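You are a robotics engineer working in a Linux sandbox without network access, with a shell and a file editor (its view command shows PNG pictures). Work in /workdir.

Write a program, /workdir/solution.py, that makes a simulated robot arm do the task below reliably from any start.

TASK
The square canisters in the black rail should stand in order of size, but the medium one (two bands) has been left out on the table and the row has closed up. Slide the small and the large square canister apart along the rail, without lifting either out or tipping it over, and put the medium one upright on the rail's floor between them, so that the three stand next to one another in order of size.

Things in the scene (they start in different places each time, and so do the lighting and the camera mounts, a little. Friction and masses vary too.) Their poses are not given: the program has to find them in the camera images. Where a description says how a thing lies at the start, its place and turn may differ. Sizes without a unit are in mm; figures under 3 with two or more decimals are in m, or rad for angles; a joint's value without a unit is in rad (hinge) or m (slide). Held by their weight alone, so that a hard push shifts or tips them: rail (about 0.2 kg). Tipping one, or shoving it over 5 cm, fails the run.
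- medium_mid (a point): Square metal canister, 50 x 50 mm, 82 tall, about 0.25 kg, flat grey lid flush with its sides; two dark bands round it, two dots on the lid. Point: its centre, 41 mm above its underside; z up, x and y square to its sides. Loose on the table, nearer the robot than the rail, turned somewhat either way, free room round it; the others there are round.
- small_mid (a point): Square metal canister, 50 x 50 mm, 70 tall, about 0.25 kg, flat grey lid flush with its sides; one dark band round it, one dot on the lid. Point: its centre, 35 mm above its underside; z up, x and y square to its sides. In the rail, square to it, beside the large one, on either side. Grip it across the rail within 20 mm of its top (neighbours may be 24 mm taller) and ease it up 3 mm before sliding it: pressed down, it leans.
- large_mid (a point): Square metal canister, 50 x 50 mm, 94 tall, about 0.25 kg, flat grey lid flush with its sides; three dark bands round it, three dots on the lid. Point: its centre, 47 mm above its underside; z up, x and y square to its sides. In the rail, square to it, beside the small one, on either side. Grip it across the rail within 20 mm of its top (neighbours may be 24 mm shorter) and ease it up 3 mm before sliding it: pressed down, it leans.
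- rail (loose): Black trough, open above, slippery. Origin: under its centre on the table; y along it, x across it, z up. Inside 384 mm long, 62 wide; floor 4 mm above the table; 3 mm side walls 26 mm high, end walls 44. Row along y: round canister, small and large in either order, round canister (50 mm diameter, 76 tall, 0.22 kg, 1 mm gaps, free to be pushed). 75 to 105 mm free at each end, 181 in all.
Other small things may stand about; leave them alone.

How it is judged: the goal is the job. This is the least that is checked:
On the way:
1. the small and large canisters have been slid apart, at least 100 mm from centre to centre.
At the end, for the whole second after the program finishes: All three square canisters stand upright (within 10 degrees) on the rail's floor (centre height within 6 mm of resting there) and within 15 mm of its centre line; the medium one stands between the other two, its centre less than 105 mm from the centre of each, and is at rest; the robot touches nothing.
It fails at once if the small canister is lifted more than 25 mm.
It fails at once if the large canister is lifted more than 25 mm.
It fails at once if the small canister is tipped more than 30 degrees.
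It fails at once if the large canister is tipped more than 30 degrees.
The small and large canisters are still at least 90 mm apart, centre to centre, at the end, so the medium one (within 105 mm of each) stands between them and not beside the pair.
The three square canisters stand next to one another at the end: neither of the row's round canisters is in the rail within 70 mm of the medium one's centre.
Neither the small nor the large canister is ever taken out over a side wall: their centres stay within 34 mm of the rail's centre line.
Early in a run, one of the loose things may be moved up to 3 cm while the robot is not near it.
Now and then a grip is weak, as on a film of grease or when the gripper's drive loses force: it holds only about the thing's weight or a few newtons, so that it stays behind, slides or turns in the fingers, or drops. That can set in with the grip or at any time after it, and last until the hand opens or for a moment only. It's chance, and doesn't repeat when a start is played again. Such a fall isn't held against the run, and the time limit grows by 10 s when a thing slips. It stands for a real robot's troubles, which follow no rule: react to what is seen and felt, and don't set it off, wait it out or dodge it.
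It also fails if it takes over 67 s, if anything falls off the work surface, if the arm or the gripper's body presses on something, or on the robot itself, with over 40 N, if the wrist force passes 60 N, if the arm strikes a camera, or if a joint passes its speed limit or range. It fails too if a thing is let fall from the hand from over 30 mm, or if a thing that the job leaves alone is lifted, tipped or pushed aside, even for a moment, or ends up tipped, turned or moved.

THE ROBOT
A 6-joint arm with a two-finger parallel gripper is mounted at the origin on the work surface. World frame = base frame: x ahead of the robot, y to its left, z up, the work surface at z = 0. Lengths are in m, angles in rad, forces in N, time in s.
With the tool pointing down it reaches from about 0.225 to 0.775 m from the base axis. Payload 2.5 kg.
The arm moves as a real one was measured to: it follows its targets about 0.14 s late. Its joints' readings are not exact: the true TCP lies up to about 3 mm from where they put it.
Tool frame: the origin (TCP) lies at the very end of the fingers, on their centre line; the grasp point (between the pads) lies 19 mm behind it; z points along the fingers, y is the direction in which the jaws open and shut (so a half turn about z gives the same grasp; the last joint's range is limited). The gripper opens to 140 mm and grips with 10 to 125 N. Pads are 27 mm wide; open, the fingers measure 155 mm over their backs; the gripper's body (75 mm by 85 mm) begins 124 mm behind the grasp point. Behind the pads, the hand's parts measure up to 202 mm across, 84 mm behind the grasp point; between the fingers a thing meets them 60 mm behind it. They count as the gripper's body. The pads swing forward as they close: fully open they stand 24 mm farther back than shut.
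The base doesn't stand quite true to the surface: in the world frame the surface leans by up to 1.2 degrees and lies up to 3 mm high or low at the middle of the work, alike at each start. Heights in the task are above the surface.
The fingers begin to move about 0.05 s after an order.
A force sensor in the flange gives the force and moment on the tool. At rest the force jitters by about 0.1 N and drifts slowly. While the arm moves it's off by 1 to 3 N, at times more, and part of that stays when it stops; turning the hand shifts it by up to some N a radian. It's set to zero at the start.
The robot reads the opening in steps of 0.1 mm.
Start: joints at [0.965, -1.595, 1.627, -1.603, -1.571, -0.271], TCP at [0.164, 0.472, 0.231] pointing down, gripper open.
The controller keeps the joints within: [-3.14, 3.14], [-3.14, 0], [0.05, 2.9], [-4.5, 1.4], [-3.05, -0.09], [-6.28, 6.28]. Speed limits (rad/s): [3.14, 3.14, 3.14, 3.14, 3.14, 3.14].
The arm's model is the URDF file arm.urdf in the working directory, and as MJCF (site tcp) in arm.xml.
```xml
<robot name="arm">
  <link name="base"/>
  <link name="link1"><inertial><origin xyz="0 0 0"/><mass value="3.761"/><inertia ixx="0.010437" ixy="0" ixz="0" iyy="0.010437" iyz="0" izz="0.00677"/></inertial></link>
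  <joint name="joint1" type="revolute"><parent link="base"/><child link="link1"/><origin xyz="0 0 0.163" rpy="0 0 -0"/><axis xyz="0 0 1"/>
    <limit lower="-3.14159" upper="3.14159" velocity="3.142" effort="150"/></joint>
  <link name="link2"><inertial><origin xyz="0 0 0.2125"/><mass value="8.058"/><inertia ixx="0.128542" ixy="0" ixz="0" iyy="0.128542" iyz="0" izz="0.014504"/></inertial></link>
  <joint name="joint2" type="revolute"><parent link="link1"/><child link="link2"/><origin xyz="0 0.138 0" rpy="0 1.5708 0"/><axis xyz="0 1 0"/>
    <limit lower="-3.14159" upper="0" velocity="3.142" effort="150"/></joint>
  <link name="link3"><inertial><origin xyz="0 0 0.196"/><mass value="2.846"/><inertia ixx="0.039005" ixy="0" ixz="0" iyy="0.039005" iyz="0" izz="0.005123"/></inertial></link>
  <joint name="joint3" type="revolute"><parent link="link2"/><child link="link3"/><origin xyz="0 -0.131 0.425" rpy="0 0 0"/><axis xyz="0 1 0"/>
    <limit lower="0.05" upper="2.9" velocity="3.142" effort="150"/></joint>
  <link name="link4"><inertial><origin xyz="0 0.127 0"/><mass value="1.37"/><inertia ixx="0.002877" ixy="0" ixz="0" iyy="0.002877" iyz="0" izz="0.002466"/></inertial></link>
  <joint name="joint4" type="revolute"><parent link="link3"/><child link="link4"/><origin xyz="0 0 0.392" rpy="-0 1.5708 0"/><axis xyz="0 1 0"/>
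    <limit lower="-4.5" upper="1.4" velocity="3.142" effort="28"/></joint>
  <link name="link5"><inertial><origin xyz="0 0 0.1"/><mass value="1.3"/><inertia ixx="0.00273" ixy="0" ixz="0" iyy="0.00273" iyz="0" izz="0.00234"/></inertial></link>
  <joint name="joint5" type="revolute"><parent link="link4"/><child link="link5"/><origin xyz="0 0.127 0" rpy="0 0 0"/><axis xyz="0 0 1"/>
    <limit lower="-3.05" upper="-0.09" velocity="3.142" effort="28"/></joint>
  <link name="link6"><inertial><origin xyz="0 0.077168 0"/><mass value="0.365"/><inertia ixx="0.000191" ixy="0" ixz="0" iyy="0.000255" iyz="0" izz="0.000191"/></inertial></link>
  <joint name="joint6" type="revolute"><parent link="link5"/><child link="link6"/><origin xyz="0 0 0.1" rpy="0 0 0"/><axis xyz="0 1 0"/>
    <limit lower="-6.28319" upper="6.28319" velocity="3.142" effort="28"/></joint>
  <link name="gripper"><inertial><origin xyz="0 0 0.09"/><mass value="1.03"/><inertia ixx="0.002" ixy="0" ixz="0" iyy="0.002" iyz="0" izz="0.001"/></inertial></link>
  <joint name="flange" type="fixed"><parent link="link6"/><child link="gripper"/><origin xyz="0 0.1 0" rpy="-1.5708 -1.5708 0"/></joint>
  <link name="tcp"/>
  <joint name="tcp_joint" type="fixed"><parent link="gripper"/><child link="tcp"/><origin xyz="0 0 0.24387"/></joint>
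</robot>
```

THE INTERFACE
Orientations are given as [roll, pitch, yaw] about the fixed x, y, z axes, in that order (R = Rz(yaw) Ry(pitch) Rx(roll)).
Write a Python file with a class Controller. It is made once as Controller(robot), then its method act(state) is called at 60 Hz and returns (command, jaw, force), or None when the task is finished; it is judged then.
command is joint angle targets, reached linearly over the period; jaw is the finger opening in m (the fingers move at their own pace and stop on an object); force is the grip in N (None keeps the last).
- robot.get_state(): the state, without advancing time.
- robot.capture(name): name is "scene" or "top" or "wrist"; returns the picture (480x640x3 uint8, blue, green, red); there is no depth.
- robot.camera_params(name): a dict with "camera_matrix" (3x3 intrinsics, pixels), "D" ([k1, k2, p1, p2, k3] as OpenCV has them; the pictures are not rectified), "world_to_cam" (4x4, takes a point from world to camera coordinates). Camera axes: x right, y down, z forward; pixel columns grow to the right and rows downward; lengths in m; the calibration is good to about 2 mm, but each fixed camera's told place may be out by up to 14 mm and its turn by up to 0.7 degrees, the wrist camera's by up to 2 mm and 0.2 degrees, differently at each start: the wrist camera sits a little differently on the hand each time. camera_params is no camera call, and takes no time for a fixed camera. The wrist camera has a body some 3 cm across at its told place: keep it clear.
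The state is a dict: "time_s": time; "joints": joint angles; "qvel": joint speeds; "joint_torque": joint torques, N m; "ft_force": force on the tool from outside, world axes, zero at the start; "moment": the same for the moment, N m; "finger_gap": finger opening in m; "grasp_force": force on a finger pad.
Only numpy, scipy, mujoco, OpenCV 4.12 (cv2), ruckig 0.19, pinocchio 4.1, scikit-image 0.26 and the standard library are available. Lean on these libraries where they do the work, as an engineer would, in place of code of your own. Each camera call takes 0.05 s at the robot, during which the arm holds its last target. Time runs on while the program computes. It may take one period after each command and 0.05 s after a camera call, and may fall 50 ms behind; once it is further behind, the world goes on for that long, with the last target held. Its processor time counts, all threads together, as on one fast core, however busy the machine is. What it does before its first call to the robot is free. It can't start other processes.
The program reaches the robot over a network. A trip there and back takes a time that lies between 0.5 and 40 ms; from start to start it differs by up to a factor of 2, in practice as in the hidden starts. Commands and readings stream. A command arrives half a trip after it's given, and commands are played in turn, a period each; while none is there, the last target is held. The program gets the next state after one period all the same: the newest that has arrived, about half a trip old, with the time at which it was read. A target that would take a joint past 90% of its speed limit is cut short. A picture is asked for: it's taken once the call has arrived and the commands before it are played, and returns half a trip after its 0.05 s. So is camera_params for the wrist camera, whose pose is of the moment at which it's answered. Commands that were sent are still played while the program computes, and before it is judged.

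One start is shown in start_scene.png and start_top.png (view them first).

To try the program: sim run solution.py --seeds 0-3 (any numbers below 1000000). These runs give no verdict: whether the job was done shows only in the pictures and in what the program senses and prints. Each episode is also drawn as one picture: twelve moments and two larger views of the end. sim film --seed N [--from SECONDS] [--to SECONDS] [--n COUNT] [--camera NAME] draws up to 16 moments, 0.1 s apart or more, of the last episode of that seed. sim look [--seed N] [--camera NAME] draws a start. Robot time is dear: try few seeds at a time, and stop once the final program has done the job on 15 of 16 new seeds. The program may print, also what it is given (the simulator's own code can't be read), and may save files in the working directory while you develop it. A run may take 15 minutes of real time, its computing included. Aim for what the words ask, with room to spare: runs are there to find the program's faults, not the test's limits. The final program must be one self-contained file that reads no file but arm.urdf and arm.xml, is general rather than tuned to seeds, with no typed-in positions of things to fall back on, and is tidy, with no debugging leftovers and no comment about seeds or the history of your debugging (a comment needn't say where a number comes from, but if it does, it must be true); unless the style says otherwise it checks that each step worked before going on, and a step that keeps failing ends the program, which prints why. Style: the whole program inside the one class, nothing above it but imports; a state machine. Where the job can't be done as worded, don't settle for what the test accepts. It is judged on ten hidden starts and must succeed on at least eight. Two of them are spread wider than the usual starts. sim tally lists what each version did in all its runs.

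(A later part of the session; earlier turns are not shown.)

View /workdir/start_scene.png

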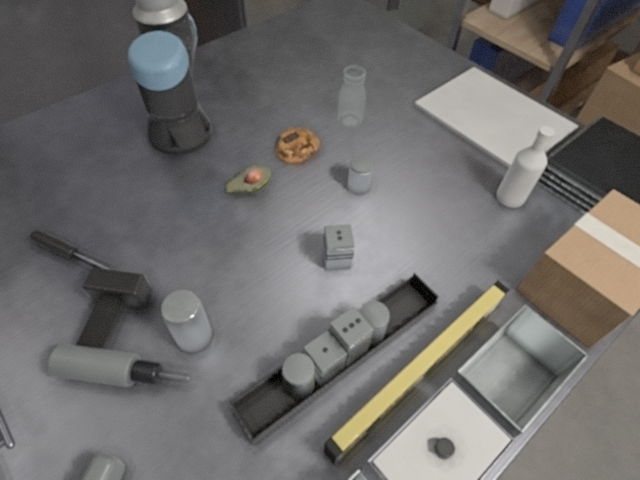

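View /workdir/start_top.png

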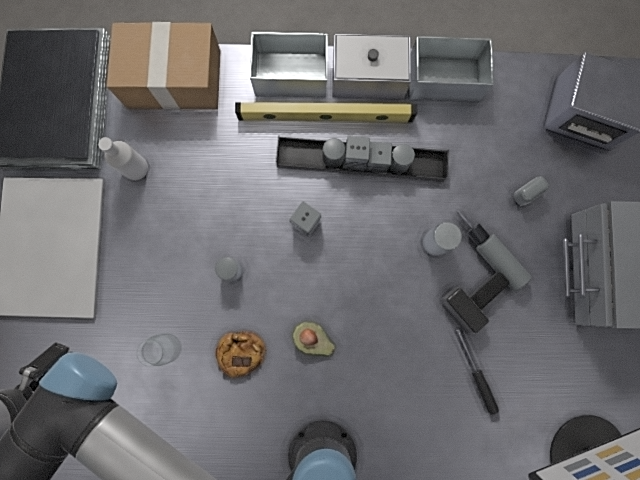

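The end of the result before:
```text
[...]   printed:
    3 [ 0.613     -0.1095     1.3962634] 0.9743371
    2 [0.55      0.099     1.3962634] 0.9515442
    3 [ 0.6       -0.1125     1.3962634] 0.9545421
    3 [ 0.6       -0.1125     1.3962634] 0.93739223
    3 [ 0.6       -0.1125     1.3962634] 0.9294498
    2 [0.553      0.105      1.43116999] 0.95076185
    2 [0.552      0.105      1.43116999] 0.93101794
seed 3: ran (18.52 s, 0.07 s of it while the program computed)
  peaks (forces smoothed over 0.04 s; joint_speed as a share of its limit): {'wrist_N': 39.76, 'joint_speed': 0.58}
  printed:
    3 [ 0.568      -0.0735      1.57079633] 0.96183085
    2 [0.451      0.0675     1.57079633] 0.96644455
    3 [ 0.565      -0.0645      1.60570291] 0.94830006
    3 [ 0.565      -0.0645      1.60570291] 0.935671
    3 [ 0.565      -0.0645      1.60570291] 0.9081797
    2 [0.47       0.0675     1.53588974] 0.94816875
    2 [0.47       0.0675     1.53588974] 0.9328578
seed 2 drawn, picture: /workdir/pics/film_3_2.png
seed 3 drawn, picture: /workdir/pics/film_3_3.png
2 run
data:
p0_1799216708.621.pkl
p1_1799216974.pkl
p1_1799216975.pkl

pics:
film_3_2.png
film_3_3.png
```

```bash
cd /workdir; cat > t3.py <<'E'
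import pickle,glob,numpy as np,cv2,mujoco
np.set_printoptions(precision=4,suppress=True,linewidth=150)
m=mujoco.MjModel.from_xml_path('arm.xml');D=mujoco.MjData(m)
def fk(q):
    D.qpos[:]=q;mujoco.mj_kinematics(m,D)
    T=np.eye(4);T[:3,:3]=D.site_xmat[0].reshape(3,3);T[:3,3]=D.site_xpos[0];return T
for j,f in enumerate(sorted(glob.glob('data/p1*'))):
    shots,log=pickle.load(open(f,'rb'))
    for tag,c,im,P,st,pose in shots:
        if c=='wrist':
            T=fk(st['joints']);print(tag,st['time_s'],(np.linalg.inv(T)@np.linalg.inv(P['world_to_cam']))[:3,3],T[:3,3]-pose[:3],st['finger_gap'],st['grasp_force'],st['ft_force'])
    ims=[s[2] for s in shots[2:]];ims+=[shots[1][2]]
    cv2.imwrite(f'm{j}.png',np.vstack([np.hstack(ims[i*3:i*3+3]) for i in range(4)]))
    if j==0:
      t0=[s for s in shots if s[0]=='m2'][0][4]['time_s']
      for st,p,jaw in log[::3]:
        if st['time_s']>t0: print('%.2f z %.4f %.4f gap %.4f gf %.1f'%(st['time_s'],p[2],fk(st['joints'])[2,3],st['finger_gap'],st['grasp_force']),st['ft_force'],st['moment'])
E
python t3.py
```

View /workdir/m0.png

View /workdir/pics/film_3_2.png

```text
row0 2.8333 [ 0.0715  0.0212 -0.2239] [ 0. -0.  0.] 0.140052 0.0 [-1.1887  0.563  -0.7224]
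row1 4.075 [ 0.0715  0.0212 -0.2239] [ 0. -0.  0.] 0.140052 0.0 [-1.0983  0.6012 -0.165 ]
row2 5.2667 [ 0.0714  0.0212 -0.224 ] [-0.  0. -0.] 0.140052 0.0 [-0.6222  0.6519 -0.9164]
rowlow 6.6667 [ 0.0715  0.0212 -0.2239] [ 0. -0.  0.] 0.06996000000000001 0.0 [-0.4663 -0.0166  0.2367]
m0 8.725 [ 0.0715  0.0212 -0.224 ] [-0. -0. -0.] 0.06996000000000001 0.0 [-0.3772 -0.1006 -0.7701]
m1 9.95 [ 0.0715  0.0212 -0.224 ] [-0. -0. -0.] 0.06996000000000001 0.0 [-0.6537  0.0262  0.0817]
m2 11.15 [ 0.0715  0.0211 -0.2239] [ 0. -0.  0.] 0.06996000000000001 0.0 [-0.4955  0.0455  0.0773]
m3 12.3083 [ 0.0715  0.0212 -0.2239] [ 0.0002 -0.      0.0002] 0.049236 40.658818781375885 [-0.2363  0.3234  2.3402]
m4 13.3333 [ 0.0714  0.0212 -0.2239] [-0.0003  0.0001 -0.0002] 0.049236 40.3223991394043 [-0.9216  0.3162 -4.3807]
m5 17.2083 [ 0.0715  0.0212 -0.224 ] [ 0. -0. -0.] 0.06996000000000001 0.0 [-0.5004  0.3089 -0.8749]
11.24 z 0.0330 0.0330 gap 0.0700 gf 0.0 [-0.6236  0.193   0.0718] [-0.0202  0.007   0.0086]
11.29 z 0.0330 0.0330 gap 0.0700 gf 0.0 [-0.6875  0.3269  0.1213] [0.001  0.0149 0.0031]
11.34 z 0.0330 0.0330 gap 0.0601 gf 0.0 [-0.6099  0.1475 -0.1246] [ 0.0037 -0.0048  0.001 ]
11.39 z 0.0330 0.0331 gap 0.0492 gf 39.6 [-2.775   0.5452  6.8032] [0.1216 1.0929 0.0112]
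11.44 z 0.0330 0.0332 gap 0.0492 gf 40.6 [-0.345   0.2623  2.5914] [ 0.0007 -0.0165  0.0103]
11.49 z 0.0330 0.0332 gap 0.0492 gf 40.7 [-0.4381  0.1367  2.4474] [ 0.0249 -0.0131  0.0141]
11.54 z 0.0330 0.0332 gap 0.0492 gf 40.7 [-0.4644  0.1641  2.3786] [ 0.0117 -0.0333  0.0028]
11.59 z 0.0330 0.0332 gap 0.0492 gf 40.7 [-0.5     0.2607  2.277 ] [ 0.0281 -0.0251  0.0128]
11.64 z 0.0330 0.0332 gap 0.0492 gf 40.7 [-0.5115  0.3798  2.2365] [ 0.0269 -0.0325  0.011 ]
11.69 z 0.0330 0.0332 gap 0.0492 gf 40.7 [-0.4853  0.4151  2.2475] [ 0.0277 -0.0259  0.0079]
11.74 z 0.0330 0.0332 gap 0.0492 gf 40.7 [-0.4023  0.4209  2.3728] [ 0.0368 -0.0147  0.0256]
11.79 z 0.0330 0.0332 gap 0.0492 gf 40.7 [-0.3605  0.2909  2.4242] [ 0.0273 -0.0113  0.0042]
11.84 z 0.0330 0.0332 gap 0.0492 gf 40.7 [-0.4658  0.4547  2.1383] [ 0.0393 -0.0159  0.013 ]
11.89 z 0.0330 0.0332 gap 0.0492 gf 40.7 [-0.4329  0.396   2.2031] [ 0.0235 -0.0332 -0.0207]
11.94 z 0.0330 0.0332 gap 0.0492 gf 40.7 [-0.6641  0.362   2.3349] [ 0.0291 -0.0145 -0.0001]
11.99 z 0.0330 0.0332 gap 0.0492 gf 40.7 [-0.3576  0.3093  2.2889] [ 0.0227 -0.0398 -0.0131]
12.04 z 0.0330 0.0332 gap 0.0492 gf 40.7 [-0.4934  0.3357  2.2522] [ 0.0257 -0.0329  0.0017]
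12.09 z 0.0330 0.0332 gap 0.0492 gf 40.7 [-0.3862  0.3249  2.3167] [ 0.0024 -0.0235  0.0016]
12.14 z 0.0330 0.0332 gap 0.0492 gf 40.7 [-0.4417  0.3339  2.318 ] [ 0.0089 -0.0253  0.012 ]
12.19 z 0.0330 0.0332 gap 0.0492 gf 40.7 [-0.3784  0.3504  2.3973] [ 0.02   -0.0318 -0.0177]
12.32 z 0.0330 0.0332 gap 0.0492 gf 40.7 [-0.2854  0.2819  2.1959] [ 0.0211 -0.0422  0.0093]
12.38 z 0.0338 0.0332 gap 0.0492 gf 40.7 [-0.5583  0.2916  2.2968] [ 0.0266 -0.0227 -0.0037]
12.43 z 0.0361 0.0332 gap 0.0492 gf 40.6 [0.1682 0.0359 0.2593] [-0.0013 -0.2606  0.0088]
12.47 z 0.0401 0.0333 gap 0.0492 gf 40.3 [-1.192  -0.0752 -4.2439] [-0.0277  0.0271  0.0081]
12.53 z 0.0447 0.0342 gap 0.0492 gf 40.3 [-1.06    0.0353 -4.2726] [-0.0023  0.0228  0.0138]
12.57 z 0.0489 0.0363 gap 0.0492 gf 40.3 [-0.3517  0.5919 -5.0776] [-0.0198  0.0042  0.002 ]
12.62 z 0.0518 0.0394 gap 0.0492 gf 40.3 [-0.6348 -0.4583 -4.7736] [-0.0116  0.0223  0.0016]
12.68 z 0.0529 0.0432 gap 0.0492 gf 40.3 [-0.5096  0.571  -3.9324] [-0.029   0.0276  0.0102]
12.72 z 0.0530 0.0468 gap 0.0492 gf 40.3 [-0.2198  1.1134 -3.272 ] [-0.0287  0.0214 -0.0056]
12.78 z 0.0530 0.0494 gap 0.0492 gf 40.3 [-0.5892  0.122  -3.351 ] [-0.0215  0.0152  0.0185]
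12.82 z 0.0530 0.0510 gap 0.0492 gf 40.3 [-0.98    0.1929 -3.5583] [-0.0146 -0.001  -0.0081]
12.88 z 0.0530 0.0519 gap 0.0492 gf 40.3 [-0.9061  0.4005 -3.738 ] [-0.0221  0.0043 -0.0015]
12.93 z 0.0530 0.0523 gap 0.0492 gf 40.3 [-0.5988  0.3788 -4.3976] [-0.0233  0.0171 -0.0008]
12.97 z 0.0530 0.0526 gap 0.0492 gf 40.3 [-0.533   0.4252 -4.2788] [-0.0269  0.0112  0.0079]
13.03 z 0.0530 0.0527 gap 0.0492 gf 40.3 [-0.5038  0.3116 -4.2668] [0.0112 0.0058 0.0193]
13.07 z 0.0530 0.0527 gap 0.0492 gf 40.3 [-0.9023  0.1497 -4.4205] [-0.0195  0.0256  0.0135]
13.12 z 0.0530 0.0527 gap 0.0492 gf 40.3 [-0.9494  0.1962 -4.2817] [-0.0242  0.005   0.0116]
13.18 z 0.0530 0.0527 gap 0.0492 gf 40.3 [-0.5941  0.3783 -4.2961] [-0.0126  0.0297  0.0123]
13.22 z 0.0530 0.0528 gap 0.0492 gf 40.3 [-0.7762  0.3868 -4.2384] [-0.0144 -0.0038 -0.0009]
13.37 z 0.0523 0.0528 gap 0.0492 gf 40.3 [-0.8631  0.4428 -4.3984] [-0.0238  0.0094 -0.0071]
13.42 z 0.0515 0.0528 gap 0.0492 gf 40.3 [-0.9501  0.2449 -4.1316] [-0.037   0.0012  0.0228]
13.47 z 0.0508 0.0525 gap 0.0492 gf 40.3 [-0.5045  0.3073 -3.9418] [-0.0188  0.0145 -0.0012]
13.52 z 0.0500 0.0520 gap 0.0492 gf 40.3 [-0.7341  0.1313 -4.1341] [-0.0153  0.0143  0.0105]
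13.57 z 0.0493 0.0514 gap 0.0492 gf 40.3 [-1.1243  0.4266 -4.4508] [-0.0141  0.0154  0.008 ]
13.62 z 0.0485 0.0507 gap 0.0492 gf 40.3 [-0.6258 -0.0665 -4.3759] [-0.0094 -0.0079  0.0007]
13.67 z 0.0478 0.0500 gap 0.0492 gf 40.3 [-0.4965  0.2865 -3.6169] [-0.0224 -0.0025  0.0047]
13.72 z 0.0470 0.0493 gap 0.0492 gf 40.3 [-0.8932  0.0691 -3.6911] [-0.024   0.0195 -0.0079]
13.77 z 0.0463 0.0486 gap 0.0492 gf 40.3 [-1.369  -0.3498 -2.9384] [0.001  0.0223 0.031 ]
13.82 z 0.0455 0.0478 gap 0.0492 gf 40.3 [-0.5407 -0.2646 -3.0608] [-0.0053  0.0118 -0.0016]
13.87 z 0.0448 0.0470 gap 0.0492 gf 40.3 [-0.9039 -0.1237 -3.3876] [-0.0215 -0.0077  0.0097]
13.92 z 0.0440 0.0463 gap 0.0492 gf 40.3 [-0.6367  0.3724 -3.3626] [-0.0094  0.0259  0.0039]
13.97 z 0.0433 0.0455 gap 0.0492 gf 40.3 [-0.8647  0.2763 -3.359 ] [-0.0026  0.0159 -0.0034]
14.02 z 0.0425 0.0448 gap 0.0492 gf 40.3 [-0.8626  0.5152 -2.9075] [-0.0179  0.0172  0.0059]
14.07 z 0.0418 0.0440 gap 0.0492 gf 40.3 [-1.6503  0.4835 -3.0292] [-0.0116  0.0117  0.0109]
14.12 z 0.0410 0.0433 gap 0.0492 gf 40.3 [-1.226   0.6415 -3.3087] [-0.0084  0.0204  0.0136]
14.17 z 0.0403 0.0425 gap 0.0492 gf 40.3 [-1.0204  0.5847 -3.1961] [-0.0104  0.0067  0.0123]
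14.22 z 0.0395 0.0418 gap 0.0492 gf 40.3 [-0.7379  0.4606 -3.1389] [-0.0044  0.0249  0.0219]
14.27 z 0.0387 0.0410 gap 0.0492 gf 40.3 [-1.0913  0.5297 -3.4203] [-0.0032  0.02   -0.0165]
14.32 z 0.0380 0.0403 gap 0.0492 gf 40.3 [-0.5972  0.217  -3.2663] [-0.0203  0.0184  0.0089]
14.37 z 0.0372 0.0396 gap 0.0492 gf 40.3 [-0.3708  0.0984 -3.1919] [-0.0106 -0.0005 -0.0069]
14.42 z 0.0365 0.0388 gap 0.0492 gf 40.3 [-0.5347  0.0148 -3.1018] [-0.0206 -0.0104  0.0121]
14.47 z 0.0357 0.0380 gap 0.0492 gf 40.3 [-0.6083  0.2417 -3.1201] [-0.0101  0.0083  0.0233]
14.52 z 0.0350 0.0373 gap 0.0492 gf 40.3 [-0.9928  0.4075 -3.2154] [-0.0218  0.0208  0.0132]
14.57 z 0.0342 0.0365 gap 0.0492 gf 40.3 [-0.8844 -0.0568 -3.3408] [-0.003  -0.0053  0.0173]
14.62 z 0.0335 0.0358 gap 0.0492 gf 40.3 [-0.931  -0.0352 -3.3439] [-0.0155  0.015   0.0031]
14.67 z 0.0327 0.0350 gap 0.0492 gf 40.3 [-0.9398  0.2234 -3.5646] [-0.016   0.0159  0.0041]
14.72 z 0.0320 0.0343 gap 0.0492 gf 40.3 [-1.5625  0.5046 -3.1857] [-0.0197  0.0205  0.0003]
14.77 z 0.0312 0.0336 gap 0.0492 gf 40.3 [-1.431   0.3476 -3.4974] [-0.0211  0.0227  0.0022]
14.82 z 0.0310 0.0331 gap 0.0492 gf 41.6 [-6.1841  0.8772 19.0642] [ 0.1818  2.325  -0.0009]
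14.87 z 0.0310 0.0330 gap 0.0492 gf 42.0 [-7.5765  0.6413 28.355 ] [0.2089 3.0862 0.0039]
14.92 z 0.0310 0.0329 gap 0.0492 gf 42.3 [-8.5629  0.6191 33.5801] [ 0.2446  3.6019 -0.0069]
14.97 z 0.0310 0.0329 gap 0.0492 gf 42.4 [-9.1096  1.2523 36.3105] [ 0.2738  3.8606 -0.0095]
15.02 z 0.0310 0.0329 gap 0.0492 gf 42.5 [-9.3975  0.8373 37.3409] [ 0.2764  3.972  -0.0008]
15.07 z 0.0310 0.0329 gap 0.0492 gf 42.5 [-9.4669  0.8338 37.7899] [ 0.2783  4.033  -0.0028]
15.12 z 0.0310 0.0329 gap 0.0492 gf 42.5 [-9.3438  0.8676 38.099 ] [ 0.2898  4.0611 -0.0195]
15.17 z 0.0310 0.0329 gap 0.0492 gf 42.5 [-9.4333  1.0773 38.2849] [0.293  4.0702 0.0052]
15.22 z 0.0310 0.0329 gap 0.0492 gf 42.5 [-9.5097  0.8598 38.3854] [ 0.274   4.0965 -0.0008]
15.27 z 0.0310 0.0329 gap 0.0492 gf 42.5 [-9.5786  0.8745 38.5176] [ 0.2966  4.1245 -0.0171]
15.32 z 0.0310 0.0329 gap 0.0492 gf 42.5 [-9.5551  0.9801 38.3574] [0.2933 4.1217 0.0095]
15.37 z 0.0310 0.0329 gap 0.0492 gf 42.5 [-9.5229  0.8374 38.6077] [ 0.2807  4.1284 -0.009 ]
15.42 z 0.0310 0.0319 gap 0.0593 gf 0.0 [-0.7183  0.5233 -0.9682] [0.0023 0.0673 0.0002]
15.47 z 0.0310 0.0313 gap 0.0692 gf 0.0 [-0.5625 -0.089  -0.832 ] [-0.0206  0.0188 -0.0008]
15.52 z 0.0310 0.0311 gap 0.0700 gf 0.0 [-0.2526 -0.1236 -0.6446] [-0.0064 -0.0162 -0.0105]
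15.57 z 0.0310 0.0310 gap 0.0700 gf 0.0 [-0.4469 -0.2104 -0.5442] [-0.0067 -0.0038  0.0179]
15.62 z 0.0310 0.0310 gap 0.0700 gf 0.0 [-0.4158 -0.1049 -0.4337] [-0.0047  0.0082  0.0098]
15.67 z 0.0310 0.0310 gap 0.0700 gf 0.0 [-0.2168 -0.1382 -0.4392] [-0.0205  0.0071  0.0181]
15.72 z 0.0310 0.0310 gap 0.0700 gf 0.0 [-0.3688 -0.2577 -0.5975] [-0.0152  0.0107  0.0145]
15.77 z 0.0310 0.0310 gap 0.0700 gf 0.0 [-0.2616 -0.0266 -0.4903] [ 0.0025 -0.0029  0.0016]
15.82 z 0.0310 0.0310 gap 0.0700 gf 0.0 [-0.4982 -0.0536 -0.6906] [-0.0169  0.0001  0.012 ]
15.87 z 0.0310 0.0310 gap 0.0700 gf 0.0 [-0.3796 -0.0363 -0.6555] [-0.0101  0.0025  0.0111]
15.92 z 0.0310 0.0310 gap 0.0700 gf 0.0 [-0.3555 -0.1249 -0.6304] [-0.0169  0.0059 -0.0016]
15.97 z 0.0318 0.0310 gap 0.0700 gf 0.0 [-0.5465 -0.157  -0.6083] [-0.0116 -0.0049  0.0149]
16.02 z 0.0342 0.0310 gap 0.0700 gf 0.0 [-0.4935 -0.3287 -0.7652] [-0.0265 -0.0131  0.0066]
16.07 z 0.0392 0.0313 gap 0.0700 gf 0.0 [-0.8943 -0.1481 -1.665 ] [-0.0162 -0.0122  0.012 ]
16.12 z 0.0468 0.0324 gap 0.0700 gf 0.0 [-1.1987  0.0947 -1.9842] [-0.0051  0.0009  0.0171]
16.17 z 0.0560 0.0349 gap 0.0700 gf 0.0 [-0.6483 -0.0316 -2.1769] [-0.018   0.0044 -0.0096]
16.22 z 0.0660 0.0395 gap 0.0700 gf 0.0 [ 0.6265 -0.2026 -1.0851] [-0.0168  0.004   0.0127]
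16.27 z 0.0760 0.0460 gap 0.0700 gf 0.0 [-0.2201  0.4419 -0.7822] [-0.0125  0.0166  0.0006]
16.32 z 0.0860 0.0541 gap 0.0700 gf 0.0 [-0.3931 -0.7825 -1.442 ] [-0.0128  0.001   0.0099]
16.37 z 0.0960 0.0631 gap 0.0700 gf 0.0 [-1.4713 -0.6517 -0.5476] [-0.0207  0.0115 -0.0155]
16.42 z 0.1059 0.0727 gap 0.0700 gf 0.0 [-3.366  -0.7344 -0.2817] [-0.0171  0.0075  0.0031]
16.47 z 0.1151 0.0824 gap 0.0700 gf 0.0 [-0.8448 -0.2179 -1.8016] [-0.0238 -0.0166  0.0025]
16.52 z 0.1225 0.0923 gap 0.0700 gf 0.0 [-1.6416 -0.5669 -1.0421] [-0.0215  0.0009  0.016 ]
16.57 z 0.1272 0.1019 gap 0.0700 gf 0.0 [ 0.0224 -0.0725  0.3465] [-0.015  -0.0027 -0.0035]
16.62 z 0.1294 0.1107 gap 0.0700 gf 0.0 [-0.8401  0.7091  0.8986] [-0.0135  0.0173  0.0026]
16.67 z 0.1300 0.1180 gap 0.0700 gf 0.0 [-1.2112 -0.8172  1.0183] [-0.0294  0.0101  0.0144]
16.72 z 0.1300 0.1232 gap 0.0700 gf 0.0 [-0.1597 -0.8671  0.9947] [-0.0321  0.0046 -0.0062]
16.77 z 0.1300 0.1264 gap 0.0700 gf 0.0 [-0.8145  0.0669 -0.1988] [-0.0158  0.0142  0.0062]
16.82 z 0.1300 0.1281 gap 0.0700 gf 0.0 [-0.8031 -0.0741 -0.8444] [-0.0229  0.0077  0.0104]
16.87 z 0.1300 0.1291 gap 0.0700 gf 0.0 [-0.8169  0.5445 -1.3196] [-0.034   0.0213  0.0115]
16.92 z 0.1300 0.1296 gap 0.0700 gf 0.0 [-1.016   0.6914 -0.7819] [-0.0157  0.0189 -0.0018]
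16.97 z 0.1300 0.1298 gap 0.0700 gf 0.0 [-0.842   0.4109 -0.772 ] [-0.0191  0.0028 -0.0054]
17.02 z 0.1300 0.1299 gap 0.0700 gf 0.0 [-0.7127  0.4753 -0.7573] [-0.0147  0.0214  0.0023]
17.07 z 0.1300 0.1299 gap 0.0700 gf 0.0 [-0.8147  0.5453 -0.8878] [-0.024   0.0035  0.0099]
row0 2.9417 [ 0.0715  0.0212 -0.224 ] [-0.  0. -0.] 0.140052 0.0 [-0.0067  0.389  -0.1126]
row1 4.1917 [ 0.0714  0.0212 -0.2239] [0. 0. 0.] 0.140052 0.0 [0.2526 0.3884 0.8715]
row2 5.4 [ 0.0715  0.0212 -0.2239] [-0.  0.  0.] 0.140052 0.0 [ 0.2579  0.6121 -0.0714]
rowlow 6.7833 [ 0.0715  0.0212 -0.2239] [ 0. -0.  0.] 0.06996000000000001 0.0 [ 0.4517 -0.8795 -0.0345]
m0 9.0333 [ 0.0715  0.0211 -0.2239] [ 0. -0.  0.] 0.06996000000000001 0.0 [ 0.3531 -0.4386 -0.3097]
m1 10.2667 [ 0.0715  0.0212 -0.2239] [ 0. -0.  0.] 0.06996000000000001 0.0 [ 0.2635 -0.0549 -0.1035]
m2 11.4833 [ 0.0714  0.0212 -0.2239] [-0.  0.  0.] 0.06996000000000001 0.0 [0.123  0.1951 0.7502]
m3 12.6583 [ 0.0714  0.0212 -0.224 ] [0.0001 0.     0.0001] 0.049236 40.75983792543411 [0.4712 0.1978 2.5878]
m4 13.6917 [ 0.0715  0.0212 -0.2239] [-0.0002  0.     -0.0002] 0.049236 40.54443374276161 [-0.0933  0.0433 -2.7734]
m5 17.5917 [ 0.0715  0.0212 -0.2239] [-0. -0. -0.] 0.06996000000000001 0.0 [ 0.4298  0.238  -0.8703]
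```

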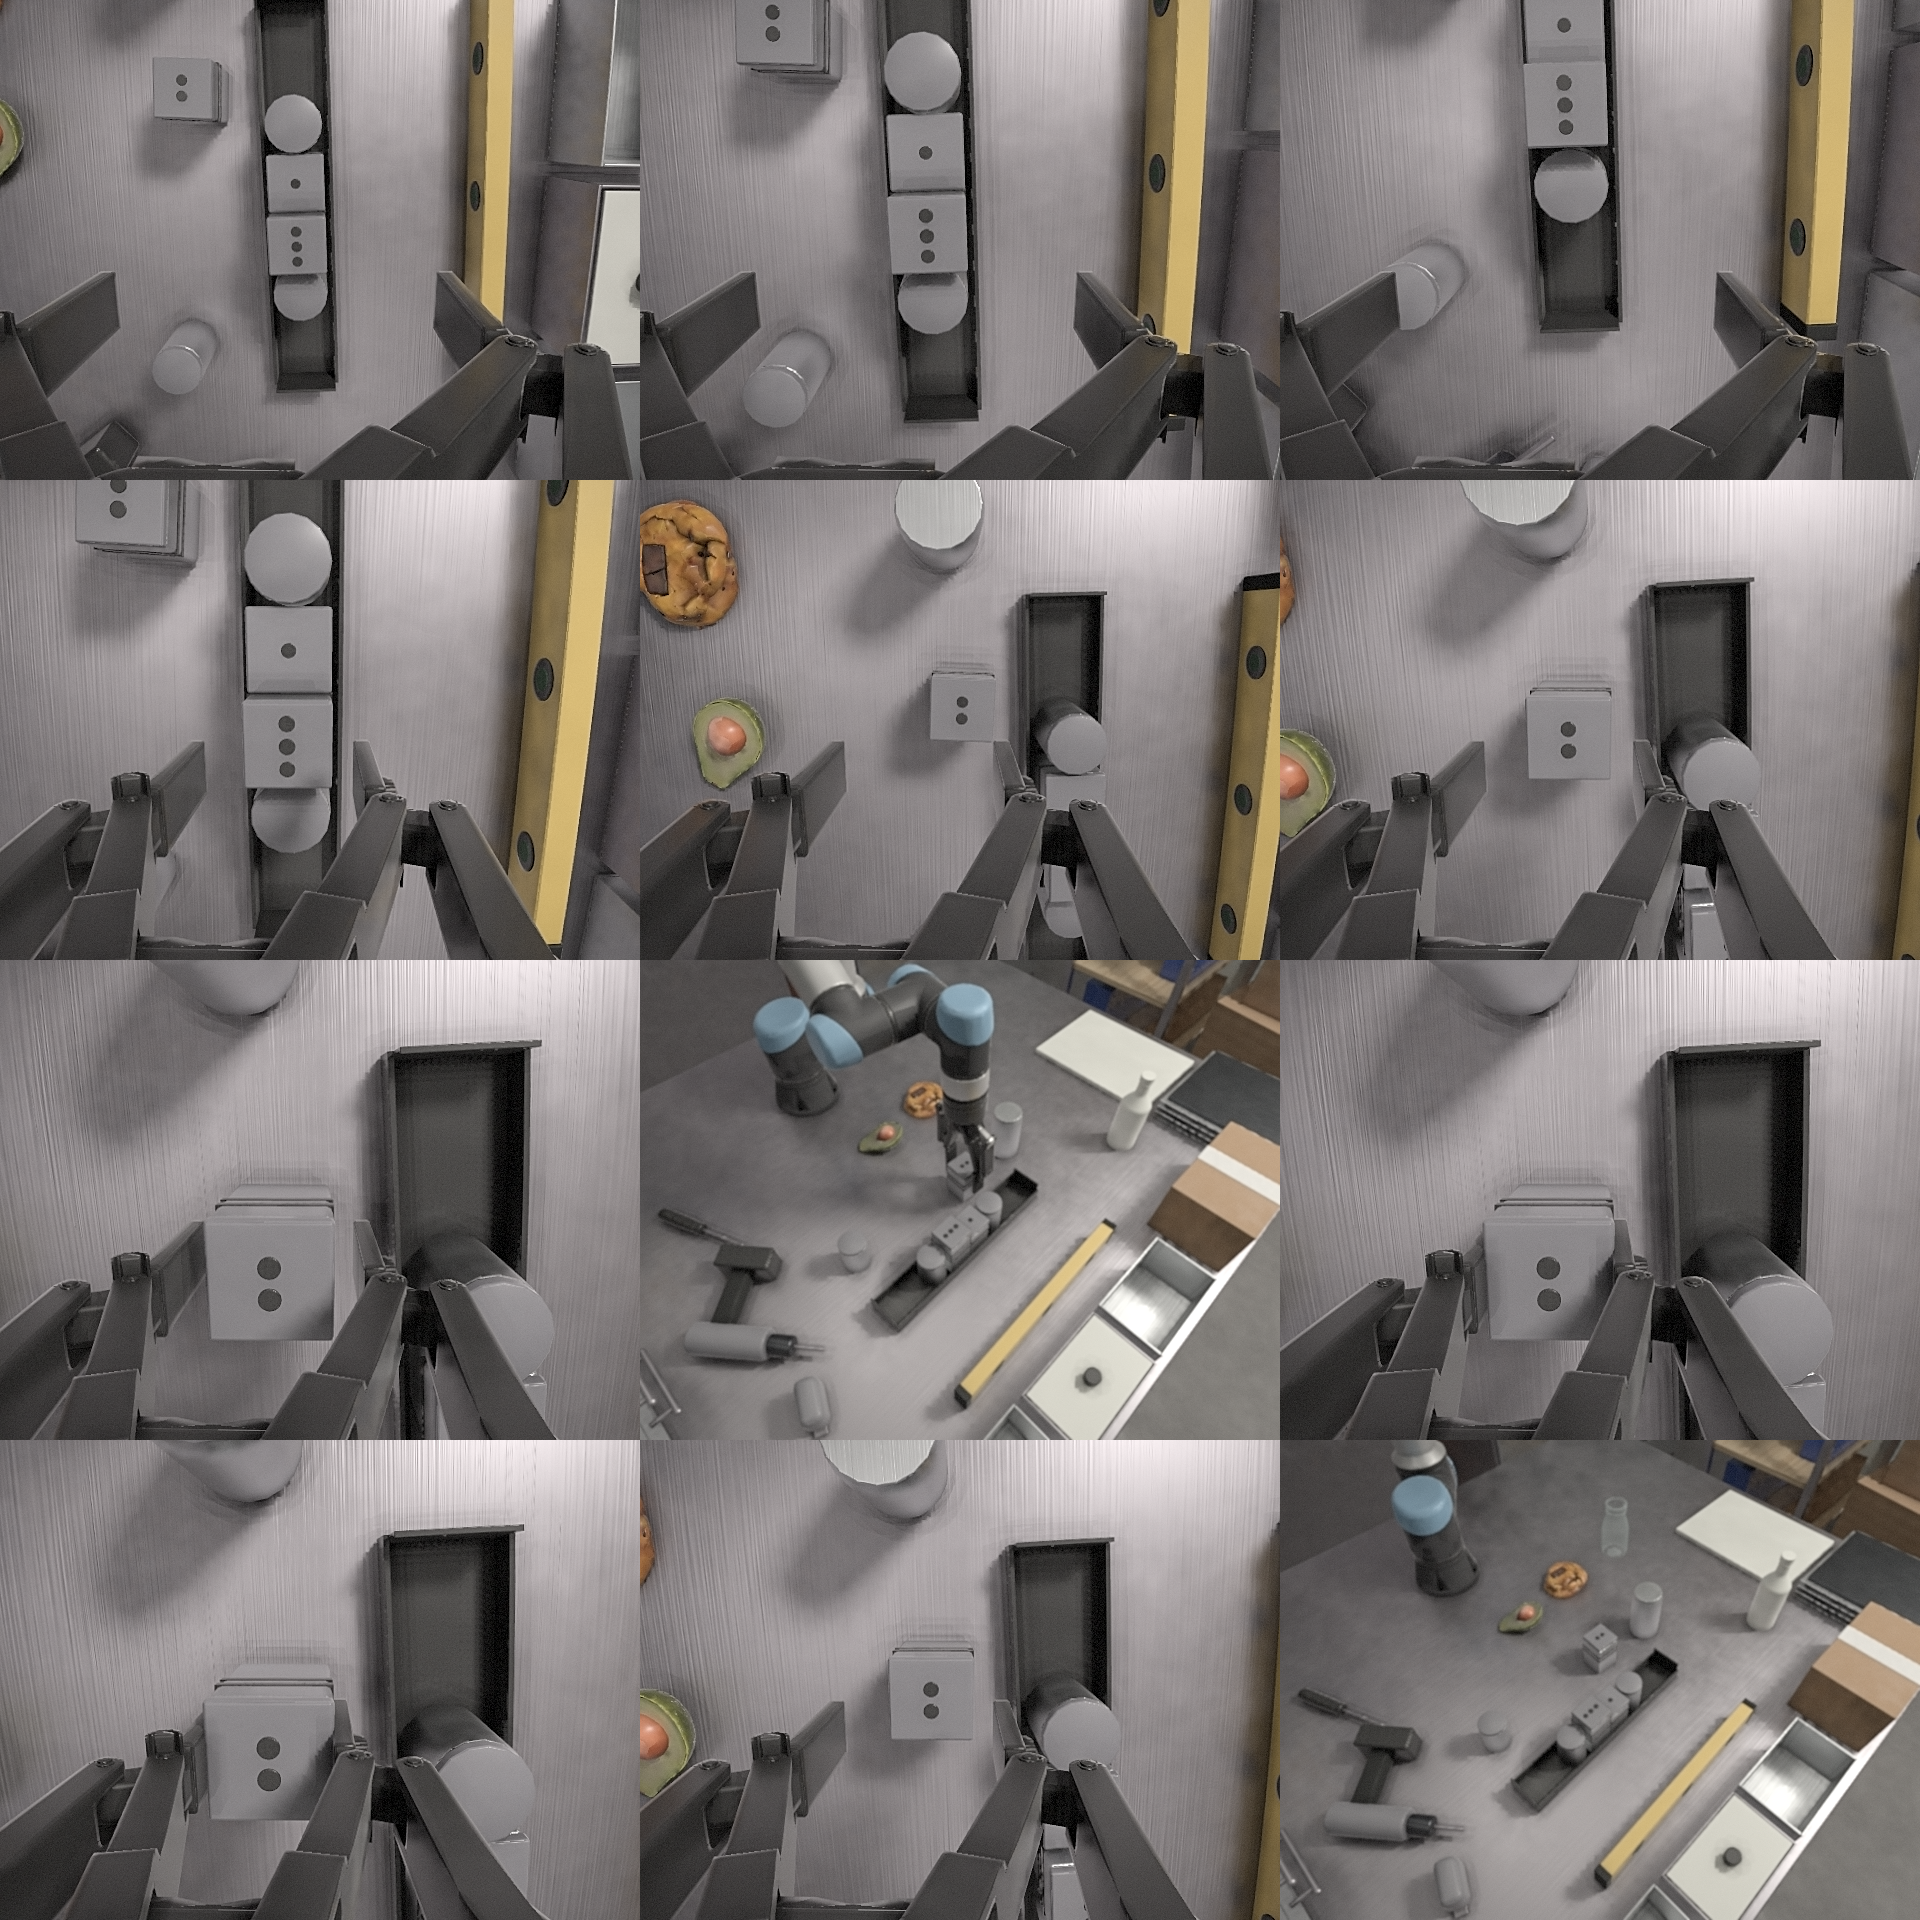

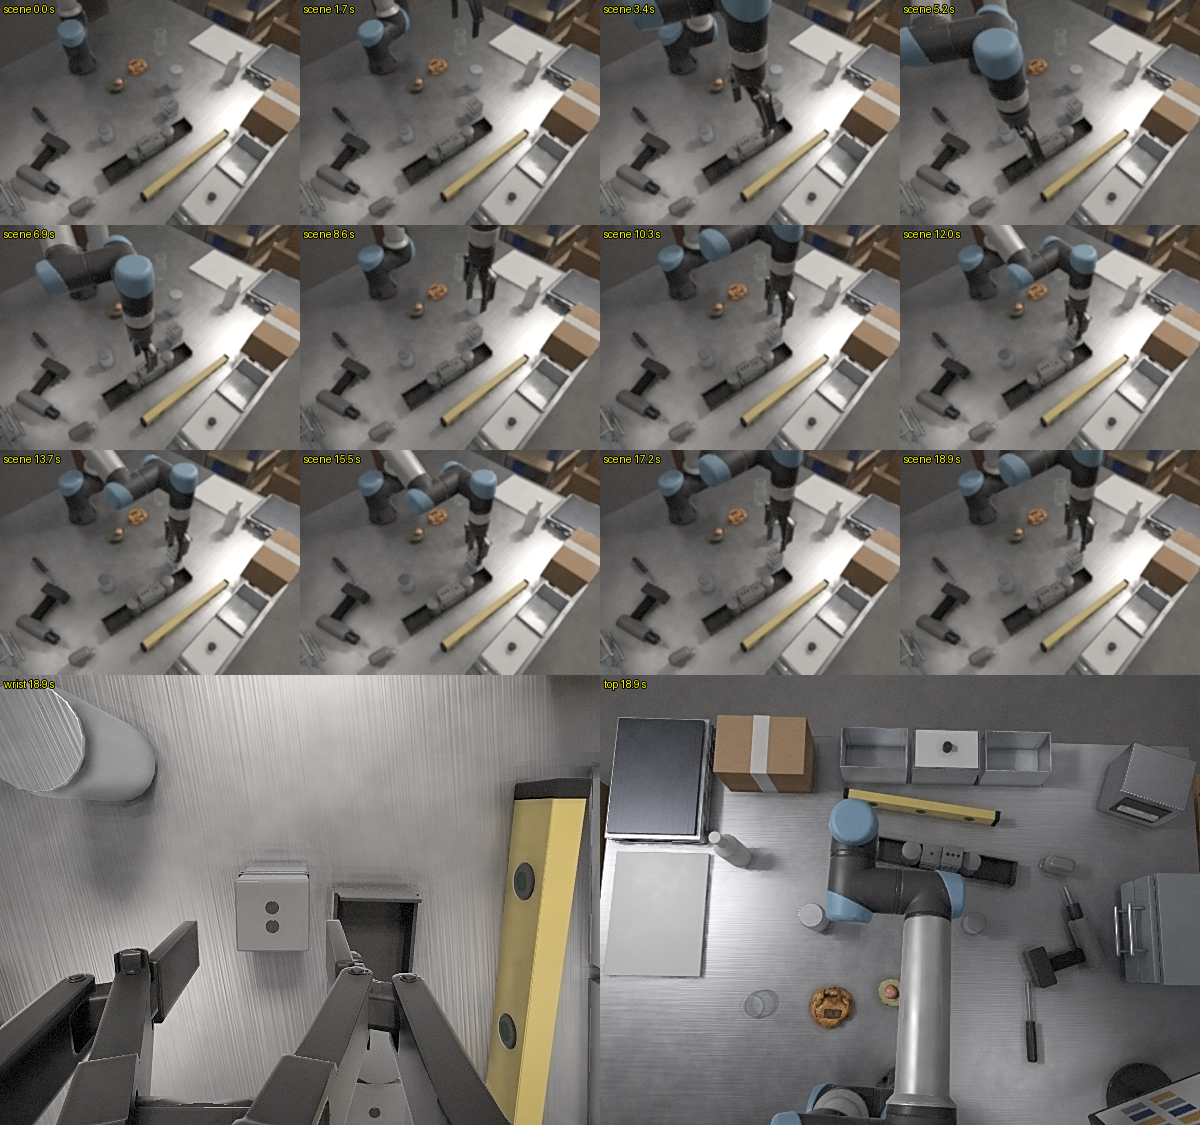

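```bash
cd /workdir; cat > t4.py <<'E'
import pickle,glob,numpy as np,cv2
np.set_printoptions(precision=4,suppress=True,linewidth=150)
def sample(g,P,X,Y,z):
    W=P['world_to_cam'];p=np.stack([X,Y,np.full_like(X,z)],-1)@W[:3,:3].T+W[:3,3]
    u=p[...,:2]/p[...,2:];u=u*(1+P['D'][0]*(u**2).sum(-1,keepdims=True));K=P['camera_matrix']
    return cv2.remap(g,(u*K[0,0]+K[:2,2]).astype(np.float32),None,cv2.INTER_CUBIC)
def dot(g,P,c,z):
    a=np.linspace(0,2*np.pi,40,endpoint=False);r=np.arange(.0022,.0066,.0001)
    for _ in range(3):
        v=sample(g,P,c[0]+np.outer(np.cos(a),r),c[1]+np.outer(np.sin(a),r),z)
        d=np.diff(v,axis=1);w=np.clip(d-.4*d.max(1,keepdims=True),0,None)+1e-9
        e=(w@(r[1:]-.00005))/w.sum(1)
        A=np.c_[np.cos(a),np.sin(a),np.ones_like(a)];s=np.linalg.lstsq(A,e,rcond=None)[0];c=c+s[:2]
    return c,s[2],np.std(A@s-e)
for f,(L,M) in zip(sorted(glob.glob('data/p1*')),[((.565,-.0645,1.6057),(.47,.0675,1.536)),((.6,-.1125,1.396),(.552,.105,1.431))]):
    shots,log=pickle.load(open(f,'rb'))
    for name,o,n,z0,tags in(('L',L,3,.098,['row0','row1','row2','rowlow']),('S',(L[0]+.051*np.cos(L[2]),L[1]+.051*np.sin(L[2]),0),1,.074,['row0','row1','row2','rowlow']),('M',M,2,.082,['m0','m1','m2','m3','m4','m5'])):
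        rays=[]
        for tag,c,im,P,st,pose in shots:
            if tag not in tags: continue
            z=z0+(.02 if tag=='m4' else 0)
            g=cv2.cvtColor(im,6).astype(np.float32);u=np.array([np.cos(o[2]),np.sin(o[2])])
            R=[dot(g,P,np.array(o[:2])+k*.012*u,z) for k in np.arange(n)-(n-1)/2]
            C=np.array([r[0] for r in R]);d=C[-1]-C[0]
            cam=np.linalg.inv(P['world_to_cam'])[:3,3]
            print(name,tag,C.mean(0),'sp %.3f yaw %.2f r %.3f res %.3f dist %.0f'%(1e3*np.hypot(*d)/max(n-1,1),np.degrees(np.arctan2(d[1],d[0])),1e3*np.mean([r[1] for r in R]),1e3*max(r[2] for r in R),1e3*(cam[2]-z)))
            if tag not in('m3','m4','m5'):rays.append((cam,np.r_[C.mean(0),z]-cam))
        A=[np.eye(3)-np.outer(v,v)/(v@v) for c,v in rays]
        print('  tri',np.linalg.solve(sum(A),sum(a@c for a,(c,v) in zip(A,rays))))
E
python t4.py
```

```text
L row0 [ 0.5656 -0.0647] sp 13.077 yaw 91.74 r 4.446 res 0.174 dist 396
L row1 [ 0.5653 -0.0644] sp 13.123 yaw 91.78 r 4.489 res 0.150 dist 296
L row2 [ 0.5654 -0.0638] sp 13.074 yaw 91.85 r 4.544 res 0.120 dist 296
L rowlow [ 0.5653 -0.0644] sp 13.112 yaw 91.71 r 4.547 res 0.106 dist 256
  tri [ 0.5656 -0.064   0.1001]
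S row0 [ 0.5637 -0.0134] sp 0.000 yaw 0.00 r 4.305 res 0.114 dist 420
S row1 [ 0.5635 -0.0131] sp 0.000 yaw 0.00 r 4.404 res 0.105 dist 320
S row2 [ 0.5636 -0.0127] sp 0.000 yaw 0.00 r 4.378 res 0.114 dist 320
S rowlow [ 0.5634 -0.0131] sp 0.000 yaw 0.00 r 4.365 res 0.112 dist 280
  tri [ 0.5637 -0.0131  0.0758]
M m0 [0.4703 0.0672] sp 13.070 yaw 87.62 r 4.447 res 0.174 dist 362
M m1 [0.4699 0.0672] sp 13.182 yaw 87.57 r 4.532 res 0.166 dist 272
M m2 [0.4695 0.0669] sp 13.262 yaw 87.57 r 4.693 res 0.145 dist 175
M m2 [0.4714 0.0664] sp 12.729 yaw 86.40 r 3.735 res 0.206 dist 687
M m3 [0.4695 0.0668] sp 13.256 yaw 87.67 r 4.686 res 0.144 dist 175
M m4 [0.4691 0.067 ] sp 13.244 yaw 87.70 r 4.676 res 0.143 dist 175
M m5 [0.4715 0.067 ] sp 13.215 yaw 87.64 r 4.526 res 0.197 dist 272
  tri [0.47   0.0669 0.081 ]
L row0 [ 0.6003 -0.1124] sp 13.058 yaw 80.31 r 4.395 res 0.170 dist 396
L row1 [ 0.5999 -0.1123] sp 13.036 yaw 80.44 r 4.450 res 0.205 dist 296
L row2 [ 0.6002 -0.1121] sp 13.069 yaw 80.54 r 4.447 res 0.149 dist 296
L rowlow [ 0.5998 -0.1122] sp 13.049 yaw 80.41 r 4.455 res 0.218 dist 256
  tri [ 0.6001 -0.1122  0.0985]
S row0 [ 0.6087 -0.062 ] sp 0.000 yaw 0.00 r 4.282 res 0.162 dist 420
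S row1 [ 0.6083 -0.0619] sp 0.000 yaw 0.00 r 4.332 res 0.162 dist 320
S row2 [ 0.6085 -0.0618] sp 0.000 yaw 0.00 r 4.369 res 0.096 dist 320
S rowlow [ 0.6081 -0.0618] sp 0.000 yaw 0.00 r 4.395 res 0.096 dist 280
  tri [ 0.6085 -0.0619  0.0745]
M m0 [0.5529 0.1052] sp 13.035 yaw 82.00 r 4.486 res 0.121 dist 362
M m1 [0.5524 0.1051] sp 13.076 yaw 81.92 r 4.533 res 0.110 dist 272
M m2 [0.5519 0.105 ] sp 13.048 yaw 81.95 r 4.677 res 0.148 dist 175
M m2 [0.5511 0.1047] sp 9.636 yaw 70.58 r 4.435 res 1.090 dist 685
M m3 [0.552 0.105] sp 13.074 yaw 81.87 r 4.677 res 0.128 dist 175
M m4 [0.5518 0.1051] sp 13.022 yaw 81.83 r 4.665 res 0.140 dist 175
M m5 [0.5542 0.105 ] sp 13.066 yaw 82.17 r 4.525 res 0.170 dist 272
  tri [0.5521 0.105  0.0821]
```

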